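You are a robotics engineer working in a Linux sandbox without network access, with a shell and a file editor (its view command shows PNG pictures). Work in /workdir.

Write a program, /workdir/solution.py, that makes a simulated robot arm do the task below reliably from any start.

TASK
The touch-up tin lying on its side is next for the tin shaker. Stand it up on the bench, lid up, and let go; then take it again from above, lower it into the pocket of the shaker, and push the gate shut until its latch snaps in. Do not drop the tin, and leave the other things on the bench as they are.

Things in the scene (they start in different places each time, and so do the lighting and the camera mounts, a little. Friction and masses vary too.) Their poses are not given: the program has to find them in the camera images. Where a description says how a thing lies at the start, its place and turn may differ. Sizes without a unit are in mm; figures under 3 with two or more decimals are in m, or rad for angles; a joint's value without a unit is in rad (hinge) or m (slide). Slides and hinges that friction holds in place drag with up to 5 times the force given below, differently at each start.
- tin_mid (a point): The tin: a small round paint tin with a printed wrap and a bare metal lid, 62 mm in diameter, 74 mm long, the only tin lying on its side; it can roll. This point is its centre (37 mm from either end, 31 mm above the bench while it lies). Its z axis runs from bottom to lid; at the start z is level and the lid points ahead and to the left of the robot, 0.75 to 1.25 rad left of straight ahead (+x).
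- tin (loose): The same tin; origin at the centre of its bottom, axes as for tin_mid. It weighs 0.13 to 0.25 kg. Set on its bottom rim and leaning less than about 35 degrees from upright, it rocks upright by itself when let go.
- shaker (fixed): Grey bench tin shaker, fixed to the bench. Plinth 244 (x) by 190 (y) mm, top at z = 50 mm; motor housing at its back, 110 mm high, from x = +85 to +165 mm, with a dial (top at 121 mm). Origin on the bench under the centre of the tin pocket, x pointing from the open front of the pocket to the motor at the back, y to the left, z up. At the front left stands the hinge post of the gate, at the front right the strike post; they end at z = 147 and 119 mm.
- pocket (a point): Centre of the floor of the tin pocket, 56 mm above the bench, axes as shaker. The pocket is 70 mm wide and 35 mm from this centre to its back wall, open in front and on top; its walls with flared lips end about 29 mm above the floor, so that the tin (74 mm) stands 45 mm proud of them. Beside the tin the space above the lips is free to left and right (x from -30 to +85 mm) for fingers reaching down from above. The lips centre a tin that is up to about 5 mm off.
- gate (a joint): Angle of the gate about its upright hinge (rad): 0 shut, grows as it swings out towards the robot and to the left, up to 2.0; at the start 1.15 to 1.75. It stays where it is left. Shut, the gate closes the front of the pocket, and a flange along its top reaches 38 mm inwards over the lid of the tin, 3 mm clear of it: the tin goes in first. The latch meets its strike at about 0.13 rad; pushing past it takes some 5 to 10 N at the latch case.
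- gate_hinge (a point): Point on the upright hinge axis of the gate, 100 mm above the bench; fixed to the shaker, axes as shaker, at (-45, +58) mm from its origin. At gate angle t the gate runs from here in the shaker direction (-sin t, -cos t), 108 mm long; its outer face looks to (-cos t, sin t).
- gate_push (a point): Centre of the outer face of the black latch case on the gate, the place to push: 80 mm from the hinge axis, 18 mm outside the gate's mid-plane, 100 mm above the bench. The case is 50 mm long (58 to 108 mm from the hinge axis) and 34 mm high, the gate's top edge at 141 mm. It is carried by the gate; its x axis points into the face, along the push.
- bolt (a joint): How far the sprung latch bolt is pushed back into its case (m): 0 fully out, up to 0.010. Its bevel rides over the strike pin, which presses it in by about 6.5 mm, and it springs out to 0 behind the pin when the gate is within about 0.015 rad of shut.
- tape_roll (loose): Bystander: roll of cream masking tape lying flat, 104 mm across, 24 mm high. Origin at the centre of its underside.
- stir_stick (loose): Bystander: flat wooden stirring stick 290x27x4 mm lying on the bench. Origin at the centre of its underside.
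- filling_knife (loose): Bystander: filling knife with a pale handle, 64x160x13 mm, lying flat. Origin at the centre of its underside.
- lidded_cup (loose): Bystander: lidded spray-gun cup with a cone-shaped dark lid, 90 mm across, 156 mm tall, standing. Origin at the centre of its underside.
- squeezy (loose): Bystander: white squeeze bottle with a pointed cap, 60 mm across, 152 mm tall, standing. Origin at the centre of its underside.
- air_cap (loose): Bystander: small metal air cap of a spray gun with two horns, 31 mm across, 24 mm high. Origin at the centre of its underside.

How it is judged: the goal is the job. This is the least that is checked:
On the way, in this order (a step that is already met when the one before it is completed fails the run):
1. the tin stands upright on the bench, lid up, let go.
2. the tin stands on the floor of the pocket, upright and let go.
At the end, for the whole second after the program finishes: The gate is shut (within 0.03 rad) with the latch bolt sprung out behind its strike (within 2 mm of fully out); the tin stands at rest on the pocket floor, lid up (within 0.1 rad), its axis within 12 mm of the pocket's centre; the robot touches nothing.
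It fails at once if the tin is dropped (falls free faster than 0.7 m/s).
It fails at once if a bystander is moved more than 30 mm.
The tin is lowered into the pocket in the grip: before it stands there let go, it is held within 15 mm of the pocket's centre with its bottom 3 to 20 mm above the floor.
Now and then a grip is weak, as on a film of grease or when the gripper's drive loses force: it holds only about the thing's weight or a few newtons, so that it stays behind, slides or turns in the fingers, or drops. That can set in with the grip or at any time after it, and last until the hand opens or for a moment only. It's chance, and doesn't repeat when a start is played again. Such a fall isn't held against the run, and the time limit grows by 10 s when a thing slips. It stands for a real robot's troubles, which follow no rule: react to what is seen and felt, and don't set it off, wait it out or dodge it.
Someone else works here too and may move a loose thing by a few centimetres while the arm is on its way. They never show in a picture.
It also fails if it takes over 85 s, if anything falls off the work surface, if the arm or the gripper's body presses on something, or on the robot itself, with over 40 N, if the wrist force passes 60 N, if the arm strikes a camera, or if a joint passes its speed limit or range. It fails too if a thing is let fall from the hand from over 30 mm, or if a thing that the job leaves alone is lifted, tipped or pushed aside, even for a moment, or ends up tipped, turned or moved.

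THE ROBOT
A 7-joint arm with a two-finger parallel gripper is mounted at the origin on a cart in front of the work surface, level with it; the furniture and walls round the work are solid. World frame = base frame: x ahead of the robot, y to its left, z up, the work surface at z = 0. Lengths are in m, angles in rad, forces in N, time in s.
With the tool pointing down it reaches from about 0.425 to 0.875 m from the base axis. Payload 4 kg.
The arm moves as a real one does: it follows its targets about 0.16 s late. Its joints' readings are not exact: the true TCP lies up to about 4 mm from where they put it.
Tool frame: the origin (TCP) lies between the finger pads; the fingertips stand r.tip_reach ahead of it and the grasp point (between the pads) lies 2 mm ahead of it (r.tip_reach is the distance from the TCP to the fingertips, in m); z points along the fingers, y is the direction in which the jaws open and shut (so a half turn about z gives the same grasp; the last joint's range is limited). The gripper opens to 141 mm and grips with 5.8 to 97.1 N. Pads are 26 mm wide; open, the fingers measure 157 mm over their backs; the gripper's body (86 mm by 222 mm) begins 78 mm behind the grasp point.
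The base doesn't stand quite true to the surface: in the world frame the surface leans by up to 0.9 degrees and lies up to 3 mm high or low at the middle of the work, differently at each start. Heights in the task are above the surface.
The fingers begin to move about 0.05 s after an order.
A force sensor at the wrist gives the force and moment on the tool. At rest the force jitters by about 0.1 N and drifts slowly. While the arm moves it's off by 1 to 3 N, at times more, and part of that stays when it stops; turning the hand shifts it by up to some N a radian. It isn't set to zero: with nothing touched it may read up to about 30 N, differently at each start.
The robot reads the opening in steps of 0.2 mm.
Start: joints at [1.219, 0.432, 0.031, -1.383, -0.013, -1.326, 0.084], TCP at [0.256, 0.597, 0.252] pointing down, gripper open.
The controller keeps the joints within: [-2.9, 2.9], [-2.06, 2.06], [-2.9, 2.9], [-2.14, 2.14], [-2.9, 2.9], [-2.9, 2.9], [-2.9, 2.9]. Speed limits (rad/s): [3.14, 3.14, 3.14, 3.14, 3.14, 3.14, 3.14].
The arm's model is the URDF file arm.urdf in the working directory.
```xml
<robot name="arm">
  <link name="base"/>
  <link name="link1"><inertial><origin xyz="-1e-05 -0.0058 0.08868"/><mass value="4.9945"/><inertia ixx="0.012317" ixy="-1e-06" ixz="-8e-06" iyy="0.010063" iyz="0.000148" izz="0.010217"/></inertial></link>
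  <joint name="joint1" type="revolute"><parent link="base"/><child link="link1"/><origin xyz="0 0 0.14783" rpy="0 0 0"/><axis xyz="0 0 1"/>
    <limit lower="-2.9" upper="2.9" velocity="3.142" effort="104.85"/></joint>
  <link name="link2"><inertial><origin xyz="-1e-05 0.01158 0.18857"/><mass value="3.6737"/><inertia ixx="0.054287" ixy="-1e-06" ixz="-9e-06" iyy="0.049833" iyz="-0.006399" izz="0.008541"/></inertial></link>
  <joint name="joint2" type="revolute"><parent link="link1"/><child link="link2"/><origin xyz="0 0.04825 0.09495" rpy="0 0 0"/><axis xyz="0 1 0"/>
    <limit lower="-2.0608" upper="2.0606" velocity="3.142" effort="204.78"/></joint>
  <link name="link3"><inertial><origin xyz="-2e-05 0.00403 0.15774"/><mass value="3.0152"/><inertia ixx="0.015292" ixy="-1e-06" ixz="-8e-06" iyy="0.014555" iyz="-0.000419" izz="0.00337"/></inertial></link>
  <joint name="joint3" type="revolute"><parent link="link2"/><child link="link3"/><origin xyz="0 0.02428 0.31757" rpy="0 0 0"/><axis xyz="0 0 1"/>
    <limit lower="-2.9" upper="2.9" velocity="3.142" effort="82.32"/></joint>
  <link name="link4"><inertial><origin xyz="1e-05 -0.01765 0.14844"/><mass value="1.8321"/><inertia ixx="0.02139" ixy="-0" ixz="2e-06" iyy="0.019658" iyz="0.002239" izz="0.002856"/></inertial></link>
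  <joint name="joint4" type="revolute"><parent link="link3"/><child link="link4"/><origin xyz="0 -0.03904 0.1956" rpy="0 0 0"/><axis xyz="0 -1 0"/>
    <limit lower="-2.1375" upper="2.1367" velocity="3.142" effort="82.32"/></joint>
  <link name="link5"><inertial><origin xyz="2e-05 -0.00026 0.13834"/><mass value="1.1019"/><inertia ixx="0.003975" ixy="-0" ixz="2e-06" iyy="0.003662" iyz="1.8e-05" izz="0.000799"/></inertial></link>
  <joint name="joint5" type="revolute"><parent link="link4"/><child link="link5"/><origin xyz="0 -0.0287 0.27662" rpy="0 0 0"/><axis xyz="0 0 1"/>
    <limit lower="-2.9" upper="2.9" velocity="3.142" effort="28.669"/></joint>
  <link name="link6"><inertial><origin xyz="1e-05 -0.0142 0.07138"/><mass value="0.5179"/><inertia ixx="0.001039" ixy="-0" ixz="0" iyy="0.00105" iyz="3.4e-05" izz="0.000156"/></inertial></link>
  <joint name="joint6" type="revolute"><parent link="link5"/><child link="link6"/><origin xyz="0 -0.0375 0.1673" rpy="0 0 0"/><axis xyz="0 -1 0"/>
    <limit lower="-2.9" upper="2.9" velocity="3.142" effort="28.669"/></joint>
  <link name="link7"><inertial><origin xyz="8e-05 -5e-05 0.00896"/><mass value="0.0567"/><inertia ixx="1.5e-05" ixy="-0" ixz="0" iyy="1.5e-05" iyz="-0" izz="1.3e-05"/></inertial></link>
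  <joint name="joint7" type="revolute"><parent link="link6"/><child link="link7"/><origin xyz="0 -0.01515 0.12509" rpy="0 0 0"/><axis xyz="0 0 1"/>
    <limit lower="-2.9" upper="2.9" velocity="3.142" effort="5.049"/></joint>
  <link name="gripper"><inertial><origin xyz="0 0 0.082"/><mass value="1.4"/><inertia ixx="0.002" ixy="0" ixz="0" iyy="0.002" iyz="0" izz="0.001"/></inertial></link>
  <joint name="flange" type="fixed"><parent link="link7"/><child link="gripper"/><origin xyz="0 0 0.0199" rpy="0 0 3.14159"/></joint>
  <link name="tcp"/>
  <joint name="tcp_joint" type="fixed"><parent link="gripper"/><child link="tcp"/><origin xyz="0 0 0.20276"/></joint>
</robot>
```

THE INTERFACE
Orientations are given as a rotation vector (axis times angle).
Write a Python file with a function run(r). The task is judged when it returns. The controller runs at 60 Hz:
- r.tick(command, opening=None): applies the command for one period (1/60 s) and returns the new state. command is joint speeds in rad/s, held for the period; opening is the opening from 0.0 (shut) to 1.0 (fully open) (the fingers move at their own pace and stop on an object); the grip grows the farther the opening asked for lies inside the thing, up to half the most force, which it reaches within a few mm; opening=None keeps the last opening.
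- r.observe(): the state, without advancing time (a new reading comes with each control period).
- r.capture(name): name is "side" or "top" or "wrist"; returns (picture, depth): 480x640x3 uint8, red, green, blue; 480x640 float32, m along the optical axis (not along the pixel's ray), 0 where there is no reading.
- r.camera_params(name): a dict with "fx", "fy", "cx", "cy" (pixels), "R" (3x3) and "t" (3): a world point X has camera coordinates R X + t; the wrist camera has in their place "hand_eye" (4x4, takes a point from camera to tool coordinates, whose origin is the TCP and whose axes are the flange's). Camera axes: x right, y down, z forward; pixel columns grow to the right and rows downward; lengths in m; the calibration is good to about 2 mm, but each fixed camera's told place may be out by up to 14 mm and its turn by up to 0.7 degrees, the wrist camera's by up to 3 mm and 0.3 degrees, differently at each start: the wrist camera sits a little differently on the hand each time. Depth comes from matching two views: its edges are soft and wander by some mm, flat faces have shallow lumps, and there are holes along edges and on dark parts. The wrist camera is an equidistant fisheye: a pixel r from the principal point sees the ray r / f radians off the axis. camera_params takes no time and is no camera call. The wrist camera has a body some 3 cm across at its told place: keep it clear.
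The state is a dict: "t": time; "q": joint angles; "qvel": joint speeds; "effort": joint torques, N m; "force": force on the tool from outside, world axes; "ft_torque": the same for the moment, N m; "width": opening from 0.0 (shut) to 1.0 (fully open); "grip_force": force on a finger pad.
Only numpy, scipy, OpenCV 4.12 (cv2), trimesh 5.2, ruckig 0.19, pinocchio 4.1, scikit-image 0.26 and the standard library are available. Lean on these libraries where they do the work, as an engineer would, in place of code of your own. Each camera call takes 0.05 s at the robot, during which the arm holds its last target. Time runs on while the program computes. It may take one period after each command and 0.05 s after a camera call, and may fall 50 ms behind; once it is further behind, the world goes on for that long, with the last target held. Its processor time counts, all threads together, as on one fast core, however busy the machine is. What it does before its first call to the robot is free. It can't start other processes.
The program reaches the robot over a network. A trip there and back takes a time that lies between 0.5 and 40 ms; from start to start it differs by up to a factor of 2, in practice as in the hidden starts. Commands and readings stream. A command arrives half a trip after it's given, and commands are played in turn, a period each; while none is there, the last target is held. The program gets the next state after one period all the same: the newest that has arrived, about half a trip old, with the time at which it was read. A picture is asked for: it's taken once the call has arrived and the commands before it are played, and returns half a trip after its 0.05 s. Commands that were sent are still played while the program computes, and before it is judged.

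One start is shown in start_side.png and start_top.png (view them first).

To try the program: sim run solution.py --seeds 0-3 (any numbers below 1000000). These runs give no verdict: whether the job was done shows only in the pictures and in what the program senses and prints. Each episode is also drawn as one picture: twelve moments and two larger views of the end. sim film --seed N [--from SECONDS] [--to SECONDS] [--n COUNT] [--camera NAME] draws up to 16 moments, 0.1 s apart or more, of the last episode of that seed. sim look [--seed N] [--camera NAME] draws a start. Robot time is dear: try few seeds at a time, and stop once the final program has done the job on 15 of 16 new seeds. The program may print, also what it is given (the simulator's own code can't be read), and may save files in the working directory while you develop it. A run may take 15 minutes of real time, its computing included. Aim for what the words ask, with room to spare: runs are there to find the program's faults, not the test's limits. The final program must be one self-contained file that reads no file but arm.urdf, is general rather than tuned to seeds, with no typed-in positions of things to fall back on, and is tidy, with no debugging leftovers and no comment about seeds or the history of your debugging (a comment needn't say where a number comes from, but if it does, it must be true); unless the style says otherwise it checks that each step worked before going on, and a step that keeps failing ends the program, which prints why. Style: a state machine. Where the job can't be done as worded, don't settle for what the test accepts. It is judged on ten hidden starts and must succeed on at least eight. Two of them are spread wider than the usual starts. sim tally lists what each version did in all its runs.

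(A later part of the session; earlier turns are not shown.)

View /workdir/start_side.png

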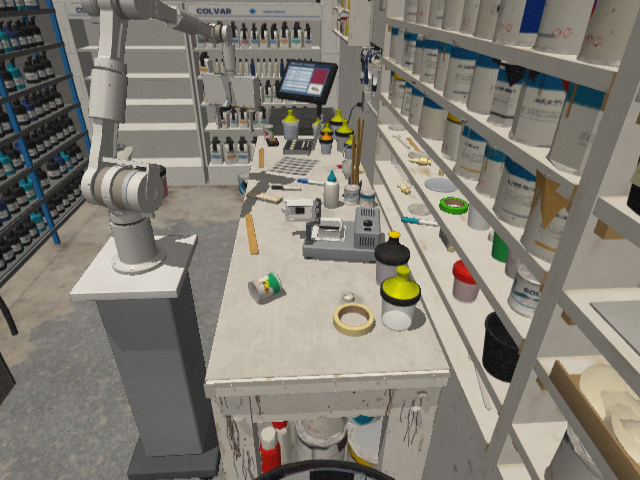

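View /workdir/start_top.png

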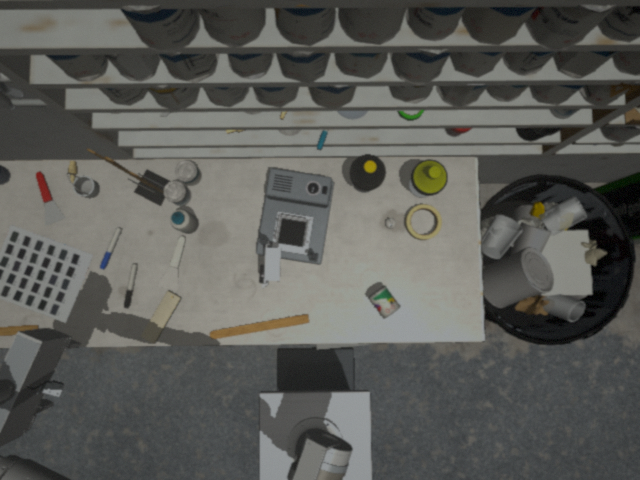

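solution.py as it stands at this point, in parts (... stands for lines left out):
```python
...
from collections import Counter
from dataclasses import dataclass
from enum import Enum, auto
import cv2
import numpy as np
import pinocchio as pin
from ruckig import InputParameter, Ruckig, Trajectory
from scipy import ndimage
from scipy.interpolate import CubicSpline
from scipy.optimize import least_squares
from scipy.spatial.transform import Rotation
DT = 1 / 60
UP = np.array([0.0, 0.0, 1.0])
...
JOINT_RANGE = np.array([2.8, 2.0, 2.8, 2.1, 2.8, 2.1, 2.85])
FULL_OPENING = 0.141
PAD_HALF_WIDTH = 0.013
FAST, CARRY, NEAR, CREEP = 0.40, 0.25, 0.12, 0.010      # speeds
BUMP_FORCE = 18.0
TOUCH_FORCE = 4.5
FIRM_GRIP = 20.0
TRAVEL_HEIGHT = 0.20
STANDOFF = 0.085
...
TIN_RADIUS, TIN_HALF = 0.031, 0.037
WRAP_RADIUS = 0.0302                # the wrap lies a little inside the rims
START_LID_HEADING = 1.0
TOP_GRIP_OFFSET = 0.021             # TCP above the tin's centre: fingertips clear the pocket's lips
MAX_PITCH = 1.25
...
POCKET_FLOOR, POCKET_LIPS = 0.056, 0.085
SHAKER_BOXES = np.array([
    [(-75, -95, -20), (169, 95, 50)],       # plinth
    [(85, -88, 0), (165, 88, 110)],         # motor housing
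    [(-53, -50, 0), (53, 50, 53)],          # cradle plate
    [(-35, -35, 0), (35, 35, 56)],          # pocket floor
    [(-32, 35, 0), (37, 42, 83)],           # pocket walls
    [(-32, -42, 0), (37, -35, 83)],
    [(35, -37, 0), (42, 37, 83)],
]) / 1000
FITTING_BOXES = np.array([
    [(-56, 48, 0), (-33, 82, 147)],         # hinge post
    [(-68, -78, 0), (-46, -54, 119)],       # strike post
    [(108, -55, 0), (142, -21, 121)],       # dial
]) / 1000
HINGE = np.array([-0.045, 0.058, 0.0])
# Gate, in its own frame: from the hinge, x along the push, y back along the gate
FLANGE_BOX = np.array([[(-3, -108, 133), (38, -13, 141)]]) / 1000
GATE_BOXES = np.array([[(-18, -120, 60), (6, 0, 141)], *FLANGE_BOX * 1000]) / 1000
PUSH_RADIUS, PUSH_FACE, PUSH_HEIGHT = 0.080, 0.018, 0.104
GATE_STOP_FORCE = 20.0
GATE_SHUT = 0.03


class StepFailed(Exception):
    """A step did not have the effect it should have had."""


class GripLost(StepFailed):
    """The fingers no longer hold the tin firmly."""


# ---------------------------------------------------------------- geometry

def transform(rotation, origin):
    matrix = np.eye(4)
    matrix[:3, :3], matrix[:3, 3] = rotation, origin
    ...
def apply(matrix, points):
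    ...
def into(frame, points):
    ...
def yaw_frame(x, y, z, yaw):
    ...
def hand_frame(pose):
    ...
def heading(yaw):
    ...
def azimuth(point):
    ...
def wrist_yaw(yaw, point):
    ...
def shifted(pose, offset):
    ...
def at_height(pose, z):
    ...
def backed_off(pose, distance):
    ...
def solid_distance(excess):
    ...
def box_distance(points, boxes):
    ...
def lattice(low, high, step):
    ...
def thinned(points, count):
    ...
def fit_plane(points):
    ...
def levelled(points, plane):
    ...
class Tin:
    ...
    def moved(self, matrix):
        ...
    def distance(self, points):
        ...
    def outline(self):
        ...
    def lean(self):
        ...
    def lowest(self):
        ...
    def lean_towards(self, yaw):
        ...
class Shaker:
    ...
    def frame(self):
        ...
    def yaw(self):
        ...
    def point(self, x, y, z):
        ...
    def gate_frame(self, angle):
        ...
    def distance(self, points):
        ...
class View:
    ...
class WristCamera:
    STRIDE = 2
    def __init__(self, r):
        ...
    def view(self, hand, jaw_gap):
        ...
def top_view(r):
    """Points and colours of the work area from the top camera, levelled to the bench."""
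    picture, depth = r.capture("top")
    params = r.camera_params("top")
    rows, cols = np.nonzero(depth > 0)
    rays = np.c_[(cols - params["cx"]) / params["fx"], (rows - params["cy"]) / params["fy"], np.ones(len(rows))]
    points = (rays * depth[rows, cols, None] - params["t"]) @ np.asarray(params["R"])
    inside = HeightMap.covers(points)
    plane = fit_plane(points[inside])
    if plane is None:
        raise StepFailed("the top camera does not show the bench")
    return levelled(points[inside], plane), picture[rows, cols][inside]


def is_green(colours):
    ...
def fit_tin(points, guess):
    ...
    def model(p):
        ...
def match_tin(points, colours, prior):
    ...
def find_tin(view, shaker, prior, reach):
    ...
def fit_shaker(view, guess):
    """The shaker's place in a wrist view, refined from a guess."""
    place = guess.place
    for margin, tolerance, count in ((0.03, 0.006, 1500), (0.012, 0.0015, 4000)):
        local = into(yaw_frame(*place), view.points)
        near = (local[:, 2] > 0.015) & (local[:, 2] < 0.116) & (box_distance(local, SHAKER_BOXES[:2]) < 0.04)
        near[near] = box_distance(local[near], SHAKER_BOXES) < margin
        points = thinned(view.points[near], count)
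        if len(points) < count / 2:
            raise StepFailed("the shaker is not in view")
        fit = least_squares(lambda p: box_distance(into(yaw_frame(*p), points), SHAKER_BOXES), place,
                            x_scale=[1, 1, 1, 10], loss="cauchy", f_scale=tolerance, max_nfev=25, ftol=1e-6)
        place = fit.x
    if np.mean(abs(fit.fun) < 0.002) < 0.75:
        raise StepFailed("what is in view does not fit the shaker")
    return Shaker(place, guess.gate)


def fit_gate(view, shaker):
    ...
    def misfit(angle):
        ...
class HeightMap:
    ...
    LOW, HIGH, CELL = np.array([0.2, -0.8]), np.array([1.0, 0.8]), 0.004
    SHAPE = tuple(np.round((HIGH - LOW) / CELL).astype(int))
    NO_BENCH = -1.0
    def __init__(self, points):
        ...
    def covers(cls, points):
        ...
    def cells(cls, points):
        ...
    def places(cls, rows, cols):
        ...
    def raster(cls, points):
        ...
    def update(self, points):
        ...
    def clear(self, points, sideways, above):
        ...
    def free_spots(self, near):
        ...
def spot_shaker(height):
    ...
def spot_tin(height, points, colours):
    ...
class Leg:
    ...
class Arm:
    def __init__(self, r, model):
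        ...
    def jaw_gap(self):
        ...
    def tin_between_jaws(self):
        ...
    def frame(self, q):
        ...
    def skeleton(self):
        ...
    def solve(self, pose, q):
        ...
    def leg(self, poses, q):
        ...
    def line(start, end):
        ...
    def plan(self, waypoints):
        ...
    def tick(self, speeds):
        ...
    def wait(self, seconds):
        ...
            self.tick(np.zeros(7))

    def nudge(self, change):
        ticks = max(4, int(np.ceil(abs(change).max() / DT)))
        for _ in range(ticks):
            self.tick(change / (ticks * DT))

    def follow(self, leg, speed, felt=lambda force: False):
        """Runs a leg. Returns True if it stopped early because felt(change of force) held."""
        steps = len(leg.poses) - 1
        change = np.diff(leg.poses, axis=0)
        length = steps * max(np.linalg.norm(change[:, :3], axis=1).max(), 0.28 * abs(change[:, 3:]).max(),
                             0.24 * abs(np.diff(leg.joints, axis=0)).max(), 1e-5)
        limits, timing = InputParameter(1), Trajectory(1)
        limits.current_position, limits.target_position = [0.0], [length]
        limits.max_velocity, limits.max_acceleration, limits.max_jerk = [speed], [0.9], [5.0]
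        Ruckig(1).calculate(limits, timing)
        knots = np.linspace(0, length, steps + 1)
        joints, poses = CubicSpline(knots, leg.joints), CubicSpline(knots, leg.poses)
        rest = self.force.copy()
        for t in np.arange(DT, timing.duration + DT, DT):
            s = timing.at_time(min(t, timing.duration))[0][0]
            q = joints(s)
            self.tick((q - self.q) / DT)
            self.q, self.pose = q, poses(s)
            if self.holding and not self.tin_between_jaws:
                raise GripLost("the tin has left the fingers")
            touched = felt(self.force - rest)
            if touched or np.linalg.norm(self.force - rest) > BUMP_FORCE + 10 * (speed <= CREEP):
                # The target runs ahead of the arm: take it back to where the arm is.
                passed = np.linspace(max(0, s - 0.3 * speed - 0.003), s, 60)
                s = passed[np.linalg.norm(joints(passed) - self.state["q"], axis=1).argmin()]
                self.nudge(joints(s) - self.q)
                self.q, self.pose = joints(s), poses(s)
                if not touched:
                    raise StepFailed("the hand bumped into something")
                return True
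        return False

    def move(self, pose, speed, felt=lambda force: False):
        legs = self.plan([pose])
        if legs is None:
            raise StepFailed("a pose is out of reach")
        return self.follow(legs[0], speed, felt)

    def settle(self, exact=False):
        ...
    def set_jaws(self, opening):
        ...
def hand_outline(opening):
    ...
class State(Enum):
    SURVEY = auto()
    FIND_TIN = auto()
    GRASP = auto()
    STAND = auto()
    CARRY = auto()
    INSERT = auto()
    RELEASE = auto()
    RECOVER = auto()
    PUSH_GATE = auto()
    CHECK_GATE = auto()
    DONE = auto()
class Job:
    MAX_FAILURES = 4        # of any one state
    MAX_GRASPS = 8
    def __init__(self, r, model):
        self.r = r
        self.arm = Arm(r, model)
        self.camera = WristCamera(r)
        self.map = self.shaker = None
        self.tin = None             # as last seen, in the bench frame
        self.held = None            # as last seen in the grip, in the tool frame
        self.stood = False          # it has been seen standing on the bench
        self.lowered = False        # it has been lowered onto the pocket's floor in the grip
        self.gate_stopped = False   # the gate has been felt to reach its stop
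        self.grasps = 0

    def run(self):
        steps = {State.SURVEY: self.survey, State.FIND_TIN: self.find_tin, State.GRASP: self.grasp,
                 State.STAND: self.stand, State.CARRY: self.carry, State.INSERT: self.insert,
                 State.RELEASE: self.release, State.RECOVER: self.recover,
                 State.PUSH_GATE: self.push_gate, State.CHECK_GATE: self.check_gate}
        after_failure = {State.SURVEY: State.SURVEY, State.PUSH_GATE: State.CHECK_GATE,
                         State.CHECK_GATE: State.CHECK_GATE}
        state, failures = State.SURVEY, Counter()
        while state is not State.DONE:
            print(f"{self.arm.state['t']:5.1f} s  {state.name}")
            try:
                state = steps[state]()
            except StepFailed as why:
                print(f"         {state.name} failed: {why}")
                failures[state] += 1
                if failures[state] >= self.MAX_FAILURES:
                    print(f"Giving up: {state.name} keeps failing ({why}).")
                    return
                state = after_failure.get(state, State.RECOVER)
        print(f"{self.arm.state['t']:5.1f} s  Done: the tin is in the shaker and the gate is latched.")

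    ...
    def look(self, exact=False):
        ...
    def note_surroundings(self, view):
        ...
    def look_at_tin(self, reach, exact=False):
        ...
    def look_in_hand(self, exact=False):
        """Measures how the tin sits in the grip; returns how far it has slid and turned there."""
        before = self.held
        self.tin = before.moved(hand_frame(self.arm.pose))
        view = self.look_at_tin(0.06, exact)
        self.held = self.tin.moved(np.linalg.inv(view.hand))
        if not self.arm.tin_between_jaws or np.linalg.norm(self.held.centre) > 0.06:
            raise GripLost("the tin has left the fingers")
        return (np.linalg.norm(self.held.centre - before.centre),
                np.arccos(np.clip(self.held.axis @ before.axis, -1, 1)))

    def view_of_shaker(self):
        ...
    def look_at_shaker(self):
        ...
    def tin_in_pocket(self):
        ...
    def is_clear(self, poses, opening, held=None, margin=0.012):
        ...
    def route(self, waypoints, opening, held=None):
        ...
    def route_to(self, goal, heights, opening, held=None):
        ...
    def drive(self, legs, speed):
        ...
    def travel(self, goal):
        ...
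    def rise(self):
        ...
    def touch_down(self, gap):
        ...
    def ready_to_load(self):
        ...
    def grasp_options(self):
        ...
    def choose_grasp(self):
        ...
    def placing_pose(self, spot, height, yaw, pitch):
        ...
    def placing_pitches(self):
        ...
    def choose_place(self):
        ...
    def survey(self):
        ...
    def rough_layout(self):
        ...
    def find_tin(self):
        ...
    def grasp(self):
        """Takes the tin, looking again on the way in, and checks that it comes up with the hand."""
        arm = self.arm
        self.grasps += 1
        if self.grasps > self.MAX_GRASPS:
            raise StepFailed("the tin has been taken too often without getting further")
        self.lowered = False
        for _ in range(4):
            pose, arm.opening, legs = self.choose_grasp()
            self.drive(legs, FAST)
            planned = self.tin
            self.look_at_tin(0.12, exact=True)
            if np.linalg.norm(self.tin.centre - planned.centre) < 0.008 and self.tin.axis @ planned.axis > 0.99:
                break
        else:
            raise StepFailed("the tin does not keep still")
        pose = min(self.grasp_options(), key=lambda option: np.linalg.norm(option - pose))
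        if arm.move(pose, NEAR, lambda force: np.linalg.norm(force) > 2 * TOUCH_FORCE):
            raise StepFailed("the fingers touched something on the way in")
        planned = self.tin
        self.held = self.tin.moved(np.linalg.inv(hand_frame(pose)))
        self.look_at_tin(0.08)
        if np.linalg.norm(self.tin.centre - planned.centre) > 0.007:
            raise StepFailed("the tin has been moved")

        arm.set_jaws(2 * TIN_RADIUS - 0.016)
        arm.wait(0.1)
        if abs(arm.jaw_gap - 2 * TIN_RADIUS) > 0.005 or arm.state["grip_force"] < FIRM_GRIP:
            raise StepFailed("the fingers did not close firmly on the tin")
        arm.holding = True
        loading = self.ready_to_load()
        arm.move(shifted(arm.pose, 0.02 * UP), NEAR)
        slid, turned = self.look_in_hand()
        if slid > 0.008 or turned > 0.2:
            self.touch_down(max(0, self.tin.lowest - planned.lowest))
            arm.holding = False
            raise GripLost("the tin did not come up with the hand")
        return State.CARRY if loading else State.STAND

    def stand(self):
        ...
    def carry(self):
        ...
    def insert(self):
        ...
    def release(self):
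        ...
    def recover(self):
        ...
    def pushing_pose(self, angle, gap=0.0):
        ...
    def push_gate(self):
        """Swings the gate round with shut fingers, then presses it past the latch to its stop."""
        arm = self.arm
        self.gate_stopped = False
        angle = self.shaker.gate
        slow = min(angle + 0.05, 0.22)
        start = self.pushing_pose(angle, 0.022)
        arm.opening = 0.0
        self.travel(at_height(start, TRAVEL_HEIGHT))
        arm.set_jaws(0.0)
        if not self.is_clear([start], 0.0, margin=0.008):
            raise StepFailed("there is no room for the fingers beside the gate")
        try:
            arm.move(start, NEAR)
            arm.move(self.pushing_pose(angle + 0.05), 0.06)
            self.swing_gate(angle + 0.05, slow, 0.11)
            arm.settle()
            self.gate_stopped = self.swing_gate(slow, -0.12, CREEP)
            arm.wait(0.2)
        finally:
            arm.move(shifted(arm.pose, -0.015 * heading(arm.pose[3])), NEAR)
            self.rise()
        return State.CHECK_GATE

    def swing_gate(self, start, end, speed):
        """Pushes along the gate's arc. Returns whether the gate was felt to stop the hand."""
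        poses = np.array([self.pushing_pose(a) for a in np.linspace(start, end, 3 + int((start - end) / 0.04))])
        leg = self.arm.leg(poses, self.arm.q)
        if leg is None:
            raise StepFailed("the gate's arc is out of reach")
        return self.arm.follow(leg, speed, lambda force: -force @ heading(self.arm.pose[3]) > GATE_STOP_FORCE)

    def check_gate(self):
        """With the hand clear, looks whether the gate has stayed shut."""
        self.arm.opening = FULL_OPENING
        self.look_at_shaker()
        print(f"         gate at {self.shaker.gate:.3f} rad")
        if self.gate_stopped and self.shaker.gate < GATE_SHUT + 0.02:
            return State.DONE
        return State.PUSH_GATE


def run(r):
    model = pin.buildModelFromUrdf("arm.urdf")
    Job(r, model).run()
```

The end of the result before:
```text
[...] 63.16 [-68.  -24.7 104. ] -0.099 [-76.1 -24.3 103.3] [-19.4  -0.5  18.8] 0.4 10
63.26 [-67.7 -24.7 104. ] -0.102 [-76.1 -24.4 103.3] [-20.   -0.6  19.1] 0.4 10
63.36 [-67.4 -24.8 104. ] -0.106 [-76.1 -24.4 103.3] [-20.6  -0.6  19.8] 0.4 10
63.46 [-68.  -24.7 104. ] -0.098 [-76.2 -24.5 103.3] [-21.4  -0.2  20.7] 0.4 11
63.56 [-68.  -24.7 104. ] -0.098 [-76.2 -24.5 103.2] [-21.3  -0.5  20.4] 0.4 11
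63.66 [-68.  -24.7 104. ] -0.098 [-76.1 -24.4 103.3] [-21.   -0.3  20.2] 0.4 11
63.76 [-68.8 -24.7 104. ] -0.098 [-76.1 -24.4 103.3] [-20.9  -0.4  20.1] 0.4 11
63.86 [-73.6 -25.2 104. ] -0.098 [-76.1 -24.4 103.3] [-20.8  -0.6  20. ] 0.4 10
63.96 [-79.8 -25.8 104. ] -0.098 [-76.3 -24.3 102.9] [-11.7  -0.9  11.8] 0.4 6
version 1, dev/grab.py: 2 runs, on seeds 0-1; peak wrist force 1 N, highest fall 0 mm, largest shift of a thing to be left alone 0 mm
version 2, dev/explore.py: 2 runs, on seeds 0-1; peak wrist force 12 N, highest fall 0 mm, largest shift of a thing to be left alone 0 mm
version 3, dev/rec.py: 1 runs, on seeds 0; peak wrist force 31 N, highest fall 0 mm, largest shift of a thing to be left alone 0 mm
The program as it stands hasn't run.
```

```bash
cd /workdir; cat > dev/ed.py <<'E'
s=open('/workdir/solution.py').read()
def rep(a,b,n=1):
    global s
    assert s.count(a)==n,(a,s.count(a));s=s.replace(a,b);open('/workdir/solution.py','w').write(s)
E
python - <<'E'
import sys;sys.path.insert(0,'dev');from ed import rep
rep("def follow(self, leg, speed, felt=lambda force: False):","def follow(self, leg, speed, felt=lambda force: False, limit=BUMP_FORCE):")
rep("> BUMP_FORCE + 10 * (speed <= CREEP):","> limit:")
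rep("GATE_STOP_FORCE = 20.0","GATE_STOP_FORCES = (16.0, 21.0, 25.0)       # for the first push and any further ones\nGATE_FORCE_LIMIT = 40.0")
rep("        self.grasps = 0\n","        self.grasps = self.pushes = 0\n")
rep('''        self.gate_stopped = False
        angle''','''        self.gate_stopped = False
        self.pushes += 1
        angle''')
rep("slow, 0.11)","slow, 0.2)")
rep("self.swing_gate(slow, -0.12, CREEP)\n            arm.wait(0.2)","self.swing_gate(slow, -0.2, 0.04)")
rep('''        return self.arm.follow(leg, speed, lambda force: -force @ heading(self.arm.pose[3]) > GATE_STOP_FORCE)''',
'''        firm = GATE_STOP_FORCES[self.pushes - 1]
        return self.arm.follow(leg, speed, lambda force: -force @ heading(self.arm.pose[3]) > firm, GATE_FORCE_LIMIT)''')
rep('''            return State.DONE
        return State.PUSH_GATE''','''            return State.DONE
        if self.pushes == len(GATE_STOP_FORCES):
            raise GiveUp("the gate does not latch")
        return State.PUSH_GATE''')
rep('''class GripLost(StepFailed):
    """The fingers no longer hold the tin firmly."""
''','''class GiveUp(Exception):
    """The job can't be finished."""
''')
import ed
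rep("raise GripLost(","raise StepFailed(",ed.s.count("raise GripLost("))
rep('raise StepFailed("the tin has been taken too often','raise GiveUp("the tin has been taken too often')
rep('''                    print(f"Giving up: {state.name} keeps failing ({why}).")
                    return
''','''                    raise GiveUp(f"{state.name} keeps failing ({why})") from why
''')
rep('''    Job(r, model).run()''','''    try:
        Job(r, model).run()
    except GiveUp as why:
        print(f"Giving up: {why}.")''')
rep("arm.move(shifted(arm.pose, -0.015 * heading(arm.pose[3])), NEAR)\n","arm.move(shifted(arm.pose, -0.02 * heading(arm.pose[3])), NEAR, limit=GATE_FORCE_LIMIT)\n")
rep("def move(self, pose, speed, felt=lambda force: False):","def move(self, pose, speed, felt=lambda force: False, limit=BUMP_FORCE):")
rep("self.follow(legs[0], speed, felt)","self.follow(legs[0], speed, felt, limit)")
E
sim run dev/rec.py --seeds 1-4
```

```text
seed 1: ran (11.82 s, 2.57 s of it while the program computed)
  peaks (forces smoothed over 0.04 s; joint_speed as a share of its limit): {'wrist_N': 2.74, 'joint_speed': 0.28}
  printed:
      0.0 s  SURVEY
              shaker [ 0.5819  0.1269  0.     -0.2   ] [ 0.5887  0.1129  0.0001 -0.221 ] 0.0
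              shaker [ 0.5887  0.1129  0.0001 -0.221 ] [ 0.5886  0.1129 -0.0001 -0.2233] 0.0
      4.0 s  FIND_TIN
              [3] tin [ 0.379  -0.2218  0.0291] [0.4577 0.8891 0.0069] tool [-0.0028 -0.0002  0.171 ] [ 0.2538 -0.9672 -0.0065] w 141.1 g 0
      6.3 s  GRASP
             GRASP failed: there is no clear grasp on the tin
      6.3 s  RECOVER
      7.0 s  FIND_TIN
              [4] tin [ 0.3787 -0.2226  0.0292] [0.4639 0.8858 0.0066] tool [-0.0011 -0.0021  0.1709] [ 0.2515 -0.9678 -0.0069] w 141.1 g 0
      7.5 s  GRASP
             GRASP failed: there is no clear grasp on the tin
      7.5 s  RECOVER
      8.3 s  FIND_TIN
              [5] tin [ 0.3802 -0.2191  0.0292] [0.4665 0.8845 0.0068] tool [ 0.0014 -0.0067  0.1709] [ 0.2536 -0.9673 -0.0071] w 141.1 g 0
      8.8 s  GRASP
             GRASP failed: there is no clear grasp on the tin
      8.8 s  RECOVER
      9.5 s  FIND_TIN
              [6] tin [ 0.38   -0.2199  0.0292] [0.4658 0.8849 0.0033] tool [ 0.0006 -0.002   0.171 ] [ 0.2546 -0.967  -0.0036] w 141.1 g 0
     10.1 s  GRASP
             GRASP failed: there is no clear grasp on the tin
    Traceback (most recent call last):
      File "solution.py", line 684, in run
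        state = steps[state]()
      File "solution.py", line 917, in grasp
        pose, arm.opening, legs = self.choose_grasp()
                                  ~~~~~~~~~~~~~~~~~^^
      File "solution.py", line 823, in choose_grasp
        raise StepFailed("there is no clear grasp on the tin")
    S.StepFailed: there is no clear grasp on the tin
    
    The above exception was the direct cause of the following exception:
    
    Traceback (most recent call last):
      File "/workdir/dev/rec.py", line 28, in run
        try:j.run()
            ~~~~~^^
      File "solution.py", line 689, in run
        raise GiveUp(f"{state.name} keeps failing ({why})") from why
    S.GiveUp: GRASP keeps failing (there is no clear grasp on the tin)
    
    /workdir/dev/r_222275275.pkl
seed 2: ran (58.53 s, 2.98 s of it while the program computed)
  peaks (forces smoothed over 0.04 s; joint_speed as a share of its limit): {'wrist_N': 42.22, 'joint_speed': 0.53}; upsets: ['tin was moved 19 mm at 5.8 s']
  printed:
      0.0 s  SURVEY
              shaker [ 0.6179  0.0829  0.     -0.2   ] [ 0.5983  0.0779  0.0001 -0.2093] 0.0
              shaker [ 0.5983  0.0779  0.0001 -0.2093] [ 0.5985  0.0783 -0.0001 -0.2148] 0.0
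      4.0 s  FIND_TIN
              [3] tin [ 0.4836 -0.3871  0.0275] [ 0.9076  0.4198 -0.0021] tool [0.0227 0.0028 0.1748] [ 0.802  -0.5973  0.0026] w 141.1 g 0
      6.6 s  GRASP
              [4] tin [ 0.4852 -0.3891  0.0309] [ 0.9089  0.4169 -0.0065] tool [0.0003 0.0034 0.0807] [ 0.7901  0.0027 -0.613 ] w 141.1 g 0
              [5] tin [ 0.4851 -0.3888  0.0312] [ 0.9066  0.422  -0.0106] tool [ 0.0009  0.0003 -0.0018] [ 0.7937 -0.0076 -0.6083] w 141.1 g 0
              [6] tin [ 0.4843 -0.3896  0.05  ] [ 0.9069  0.4213 -0.0038] tool [ 0.      0.0015 -0.0012] [ 0.7885 -0.005  -0.615 ] w 61.6 g 49
     12.0 s  STAND
              [7] tin [ 0.4613 -0.3947  0.0608] [-0.0007  0.002   1.    ] tool [-0.0004  0.0014 -0.0013] [ 0.7873 -0.0059 -0.6166] w 61.6 g 49
     18.1 s  RELEASE
     20.3 s  FIND_TIN
              [8] tin [ 0.458  -0.3951  0.0316] [-0.0071 -0.0016  1.    ] tool [-0.001   0.0031  0.1677] [-0.0081  0.0009 -1.    ] w 141.1 g 0
     22.5 s  GRASP
              [9] tin [ 0.458  -0.3945  0.0316] [-0.0016 -0.005   1.    ] tool [-0.0003 -0.0007  0.1059] [-0.0005  0.0053 -1.    ] w 141.1 g 0
              [10] tin [ 0.4585 -0.3949  0.032 ] [-0.0084  0.0018  1.    ] tool [-0.0007 -0.0002  0.0215] [-0.0068  0.0007 -1.    ] w 141.1 g 0
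              [11] tin [ 0.458  -0.3962  0.051 ] [-0.0084 -0.0029  1.    ] tool [-0.0006  0.0013  0.0212] [-0.006   0.0051 -1.    ] w 61.6 g 49
     27.6 s  CARRY
              [12] tin [ 0.5672 -0.0681  0.1411] [-0.0027 -0.0066  1.    ] tool [-0.0005  0.0013  0.0212] [-0.0053  0.0066 -1.    ] w 61.6 g 49
     31.2 s  INSERT
              [13] tin [0.5992 0.0786 0.1406] [-0.0021 -0.0064  1.    ] tool [-0.0006  0.0016  0.0213] [-0.0055  0.0058 -1.    ] w 61.6 g 49
              [14] tin [0.5977 0.0786 0.0909] [-0.0075 -0.0035  1.    ] tool [-0.0003  0.0014  0.0211] [-0.0144  0.0057 -0.9999] w 61.6 g 49
     35.2 s  RELEASE
     36.6 s  FIND_TIN
              [15] tin [0.5974 0.0794 0.0907] [-0.006  -0.0027  1.    ] tool [-0.0014  0.0002  0.1095] [-0.0059  0.0027 -1.    ] w 140.7 g 0
     37.1 s  PUSH_GATE
             PUSH_GATE failed: there is no room for the fingers beside the gate
     39.1 s  CHECK_GATE
              shaker [ 0.5985  0.0783 -0.0001 -0.2148] [ 0.5985  0.078  -0.0001 -0.2182] 1.4855566427035574
             gate at 1.486 rad
     41.1 s  PUSH_GATE
             PUSH_GATE failed: there is no room for the fingers beside the gate
     43.3 s  CHECK_GATE
              shaker [ 0.5985  0.078  -0.0001 -0.2182] [ 0.5986  0.0777 -0.0001 -0.2143] 1.4858582358219803
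             gate at 1.499 rad
     45.3 s  PUSH_GATE
             PUSH_GATE failed: the hand bumped into something
     55.0 s  CHECK_GATE
              shaker [ 0.5986  0.0777 -0.0001 -0.2143] [ 0.5986  0.0778 -0.0001 -0.2149] 1.4988192054569165
             gate at -0.004 rad
     56.8 s  Done: the tin is in the shaker and the gate is latched.
    /workdir/dev/r_222345086.pkl
seed 3: ran (49.17 s, 2.58 s of it while the program computed)
  peaks (forces smoothed over 0.04 s; joint_speed as a share of its limit): {'wrist_N': 28.26, 'joint_speed': 0.53}; upsets: ['tin was moved 25 mm at 5.1 s']
  printed:
      0.0 s  SURVEY
              shaker [ 0.6055  0.1327  0.     -0.15  ] [ 0.6028  0.1407 -0.0001 -0.1461] 0.0
              shaker [ 0.6028  0.1407 -0.0001 -0.1461] [ 0.6027  0.141  -0.0002 -0.145 ] 0.0
      3.8 s  FIND_TIN
              [3] tin [ 0.425  -0.2596  0.0297] [0.7647 0.6444 0.0061] tool [-0.0127 -0.0277  0.1709] [ 0.6645 -0.7472 -0.0078] w 141.1 g 0
      6.1 s  GRASP
              [4] tin [ 0.4265 -0.2606  0.0306] [ 0.7583  0.6519 -0.0056] tool [0.0001 0.0021 0.0831] [ 0.7944 -0.0095 -0.6073] w 141.1 g 0
              [5] tin [ 0.4262 -0.2605  0.0306] [ 0.7603  0.6494 -0.0151] tool [ 0.0013 -0.0014 -0.0013] [ 0.7989 -0.0019 -0.6015] w 141.1 g 0
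              [6] tin [ 0.4261 -0.2619  0.0496] [ 0.7557  0.6549 -0.0032] tool [-0.001   0.0008  0.0003] [ 0.7912 -0.0041 -0.6115] w 61.8 g 49
     11.6 s  STAND
              [7] tin [ 0.4218 -0.2579  0.0616] [0.0012 0.006  1.    ] tool [-0.0013  0.0009  0.0003] [ 0.7926 -0.0031 -0.6098] w 61.8 g 49
     17.6 s  RELEASE
     19.9 s  FIND_TIN
              [8] tin [ 0.4211 -0.2595  0.0333] [-0.0078 -0.0042  1.    ] tool [-0.0004  0.0022  0.167 ] [-0.005   0.0045 -1.    ] w 141.1 g 0
     22.4 s  GRASP
              [9] tin [ 0.4221 -0.2599  0.0334] [-0.0007 -0.0043  1.    ] tool [ 0.0011 -0.      0.1054] [ 0.0001  0.0048 -1.    ] w 141.1 g 0
              [10] tin [ 0.4219 -0.2607  0.0336] [-0.0101 -0.0029  0.9999] tool [0.0004 0.001  0.0207] [-0.0098  0.0041 -0.9999] w 141.1 g 0
              [11] tin [ 0.4216 -0.261   0.0527] [-0.0074 -0.0045  1.    ] tool [0.0003 0.0012 0.0205] [-0.0072  0.0054 -1.    ] w 61.6 g 49
     27.2 s  CARRY
              [12] tin [ 0.5802 -0.0079  0.1394] [-0.0014 -0.0051  1.    ] tool [0.0004 0.0009 0.0205] [-0.0084  0.0055 -0.9999] w 61.6 g 49
     30.6 s  INSERT
              [13] tin [0.6023 0.1412 0.1392] [-0.0008 -0.0063  1.    ] tool [0.0004 0.0009 0.0205] [-0.0078  0.0065 -0.9999] w 61.6 g 49
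              [14] tin [0.602  0.1406 0.0905] [-0.0058 -0.0014  1.    ] tool [0.0006 0.0012 0.0205] [-0.0148  0.0039 -0.9999] w 61.6 g 49
     34.1 s  RELEASE
     35.6 s  FIND_TIN
              [15] tin [0.6018 0.1406 0.0904] [-0.0034  0.0011  1.    ] tool [-0.0007  0.0009  0.1091] [-0.0046 -0.0018 -1.    ] w 140.7 g 0
     36.2 s  PUSH_GATE
     46.4 s  CHECK_GATE
              shaker [ 0.6027  0.141  -0.0002 -0.145 ] [ 0.6029  0.1416 -0.0002 -0.1447] 1.6373949531058825
             gate at -0.012 rad
     47.4 s  Done: the tin is in the shaker and the gate is latched.
    /workdir/dev/r_222333806.pkl
seed 4: ran (48.78 s, 2.62 s of it while the program computed)
  peaks (forces smoothed over 0.04 s; joint_speed as a share of its limit): {'wrist_N': 25.94, 'joint_speed': 0.53}
  printed:
      0.0 s  SURVEY
              shaker [ 0.6259  0.1149  0.     -0.2   ] [ 0.6353  0.1089  0.0001 -0.2158] 0.0
              shaker [ 0.6353  0.1089  0.0001 -0.2158] [ 0.6355  0.1086  0.0001 -0.2116] 0.0
      3.9 s  FIND_TIN
              [3] tin [ 0.4399 -0.3127  0.0294] [0.3508 0.9364 0.0037] tool [ 0.0038 -0.0074  0.1736] [ 0.1421 -0.9898 -0.0061] w 141.1 g 0
      6.2 s  GRASP
              [4] tin [ 0.4391 -0.3176  0.0308] [ 0.3384  0.941  -0.006 ] tool [-0.0097 -0.      0.0899] [ 0.7945 -0.0005 -0.6072] w 141.1 g 0
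              [5] tin [ 0.4396 -0.3165  0.0316] [ 0.3404  0.94   -0.024 ] tool [-0.0026 -0.0008  0.0005] [ 0.8039  0.008  -0.5947] w 141.1 g 0
              [6] tin [ 0.441  -0.3169  0.0509] [ 0.3334  0.9424 -0.0256] tool [-0.0029  0.001   0.0007] [ 0.8047  0.0023 -0.5937] w 61.6 g 49
     12.1 s  STAND
              [7] tin [ 0.4432 -0.316   0.0621] [-0.0035 -0.0103  0.9999] tool [-0.003   0.0009  0.0009] [ 0.7959  0.0009 -0.6055] w 61.6 g 49
     17.6 s  RELEASE
     19.8 s  FIND_TIN
              [8] tin [ 0.4442 -0.3166  0.0334] [0.0007 0.0013 1.    ] tool [-0.0004  0.0065  0.1672] [ 0.0022 -0.0044 -1.    ] w 141.1 g 0
     22.5 s  GRASP
              [9] tin [ 0.4437 -0.317   0.0335] [-0.0046  0.004   1.    ] tool [-0.0005  0.0012  0.1054] [-0.0058 -0.0034 -1.    ] w 141.1 g 0
              [10] tin [ 0.4439 -0.3163  0.0336] [-0.0087 -0.0022  1.    ] tool [ 0.0004 -0.0007  0.0207] [-0.0084  0.0039 -1.    ] w 141.1 g 0
              [11] tin [ 0.4437 -0.3174  0.0527] [-0.0118 -0.0024  0.9999] tool [0.0007 0.0006 0.0205] [-0.0118  0.0045 -0.9999] w 61.6 g 49
     27.1 s  CARRY
              [12] tin [ 0.6031 -0.0382  0.1398] [ 0.003  -0.0037  1.    ] tool [0.0005 0.0007 0.0205] [-0.0087  0.0035 -1.    ] w 61.6 g 49
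     30.6 s  INSERT
              [13] tin [0.6349 0.1097 0.1394] [-0.0022 -0.0079  1.    ] tool [0.0007 0.0006 0.0205] [-0.0136  0.0073 -0.9999] w 61.6 g 49
              [14] tin [0.6347 0.1086 0.091 ] [-0.0141  0.0024  0.9999] tool [0.0004 0.0007 0.0195] [-0.029   0.0013 -0.9996] w 61.6 g 39
     34.2 s  RELEASE
     35.6 s  FIND_TIN
              [15] tin [0.6345 0.108  0.0911] [-0.0059  0.0019  1.    ] tool [-0.0005  0.0017  0.1089] [-0.0071 -0.0019 -1.    ] w 140.9 g 0
     36.2 s  PUSH_GATE
     46.1 s  CHECK_GATE
              shaker [ 0.6355  0.1086  0.0001 -0.2116] [ 0.6357  0.1094  0.     -0.2158] 1.506627356339795
             gate at -0.003 rad
     47.0 s  Done: the tin is in the shaker and the gate is latched.
    /workdir/dev/r_222342805.pkl
seed 1 drawn, picture: /workdir/pics/film_9_1.png
seed 2 drawn, picture: /workdir/pics/film_9_2.png
seed 3 drawn, picture: /workdir/pics/film_9_3.png
seed 4 drawn, picture: /workdir/pics/film_9_4.png
4 run
```

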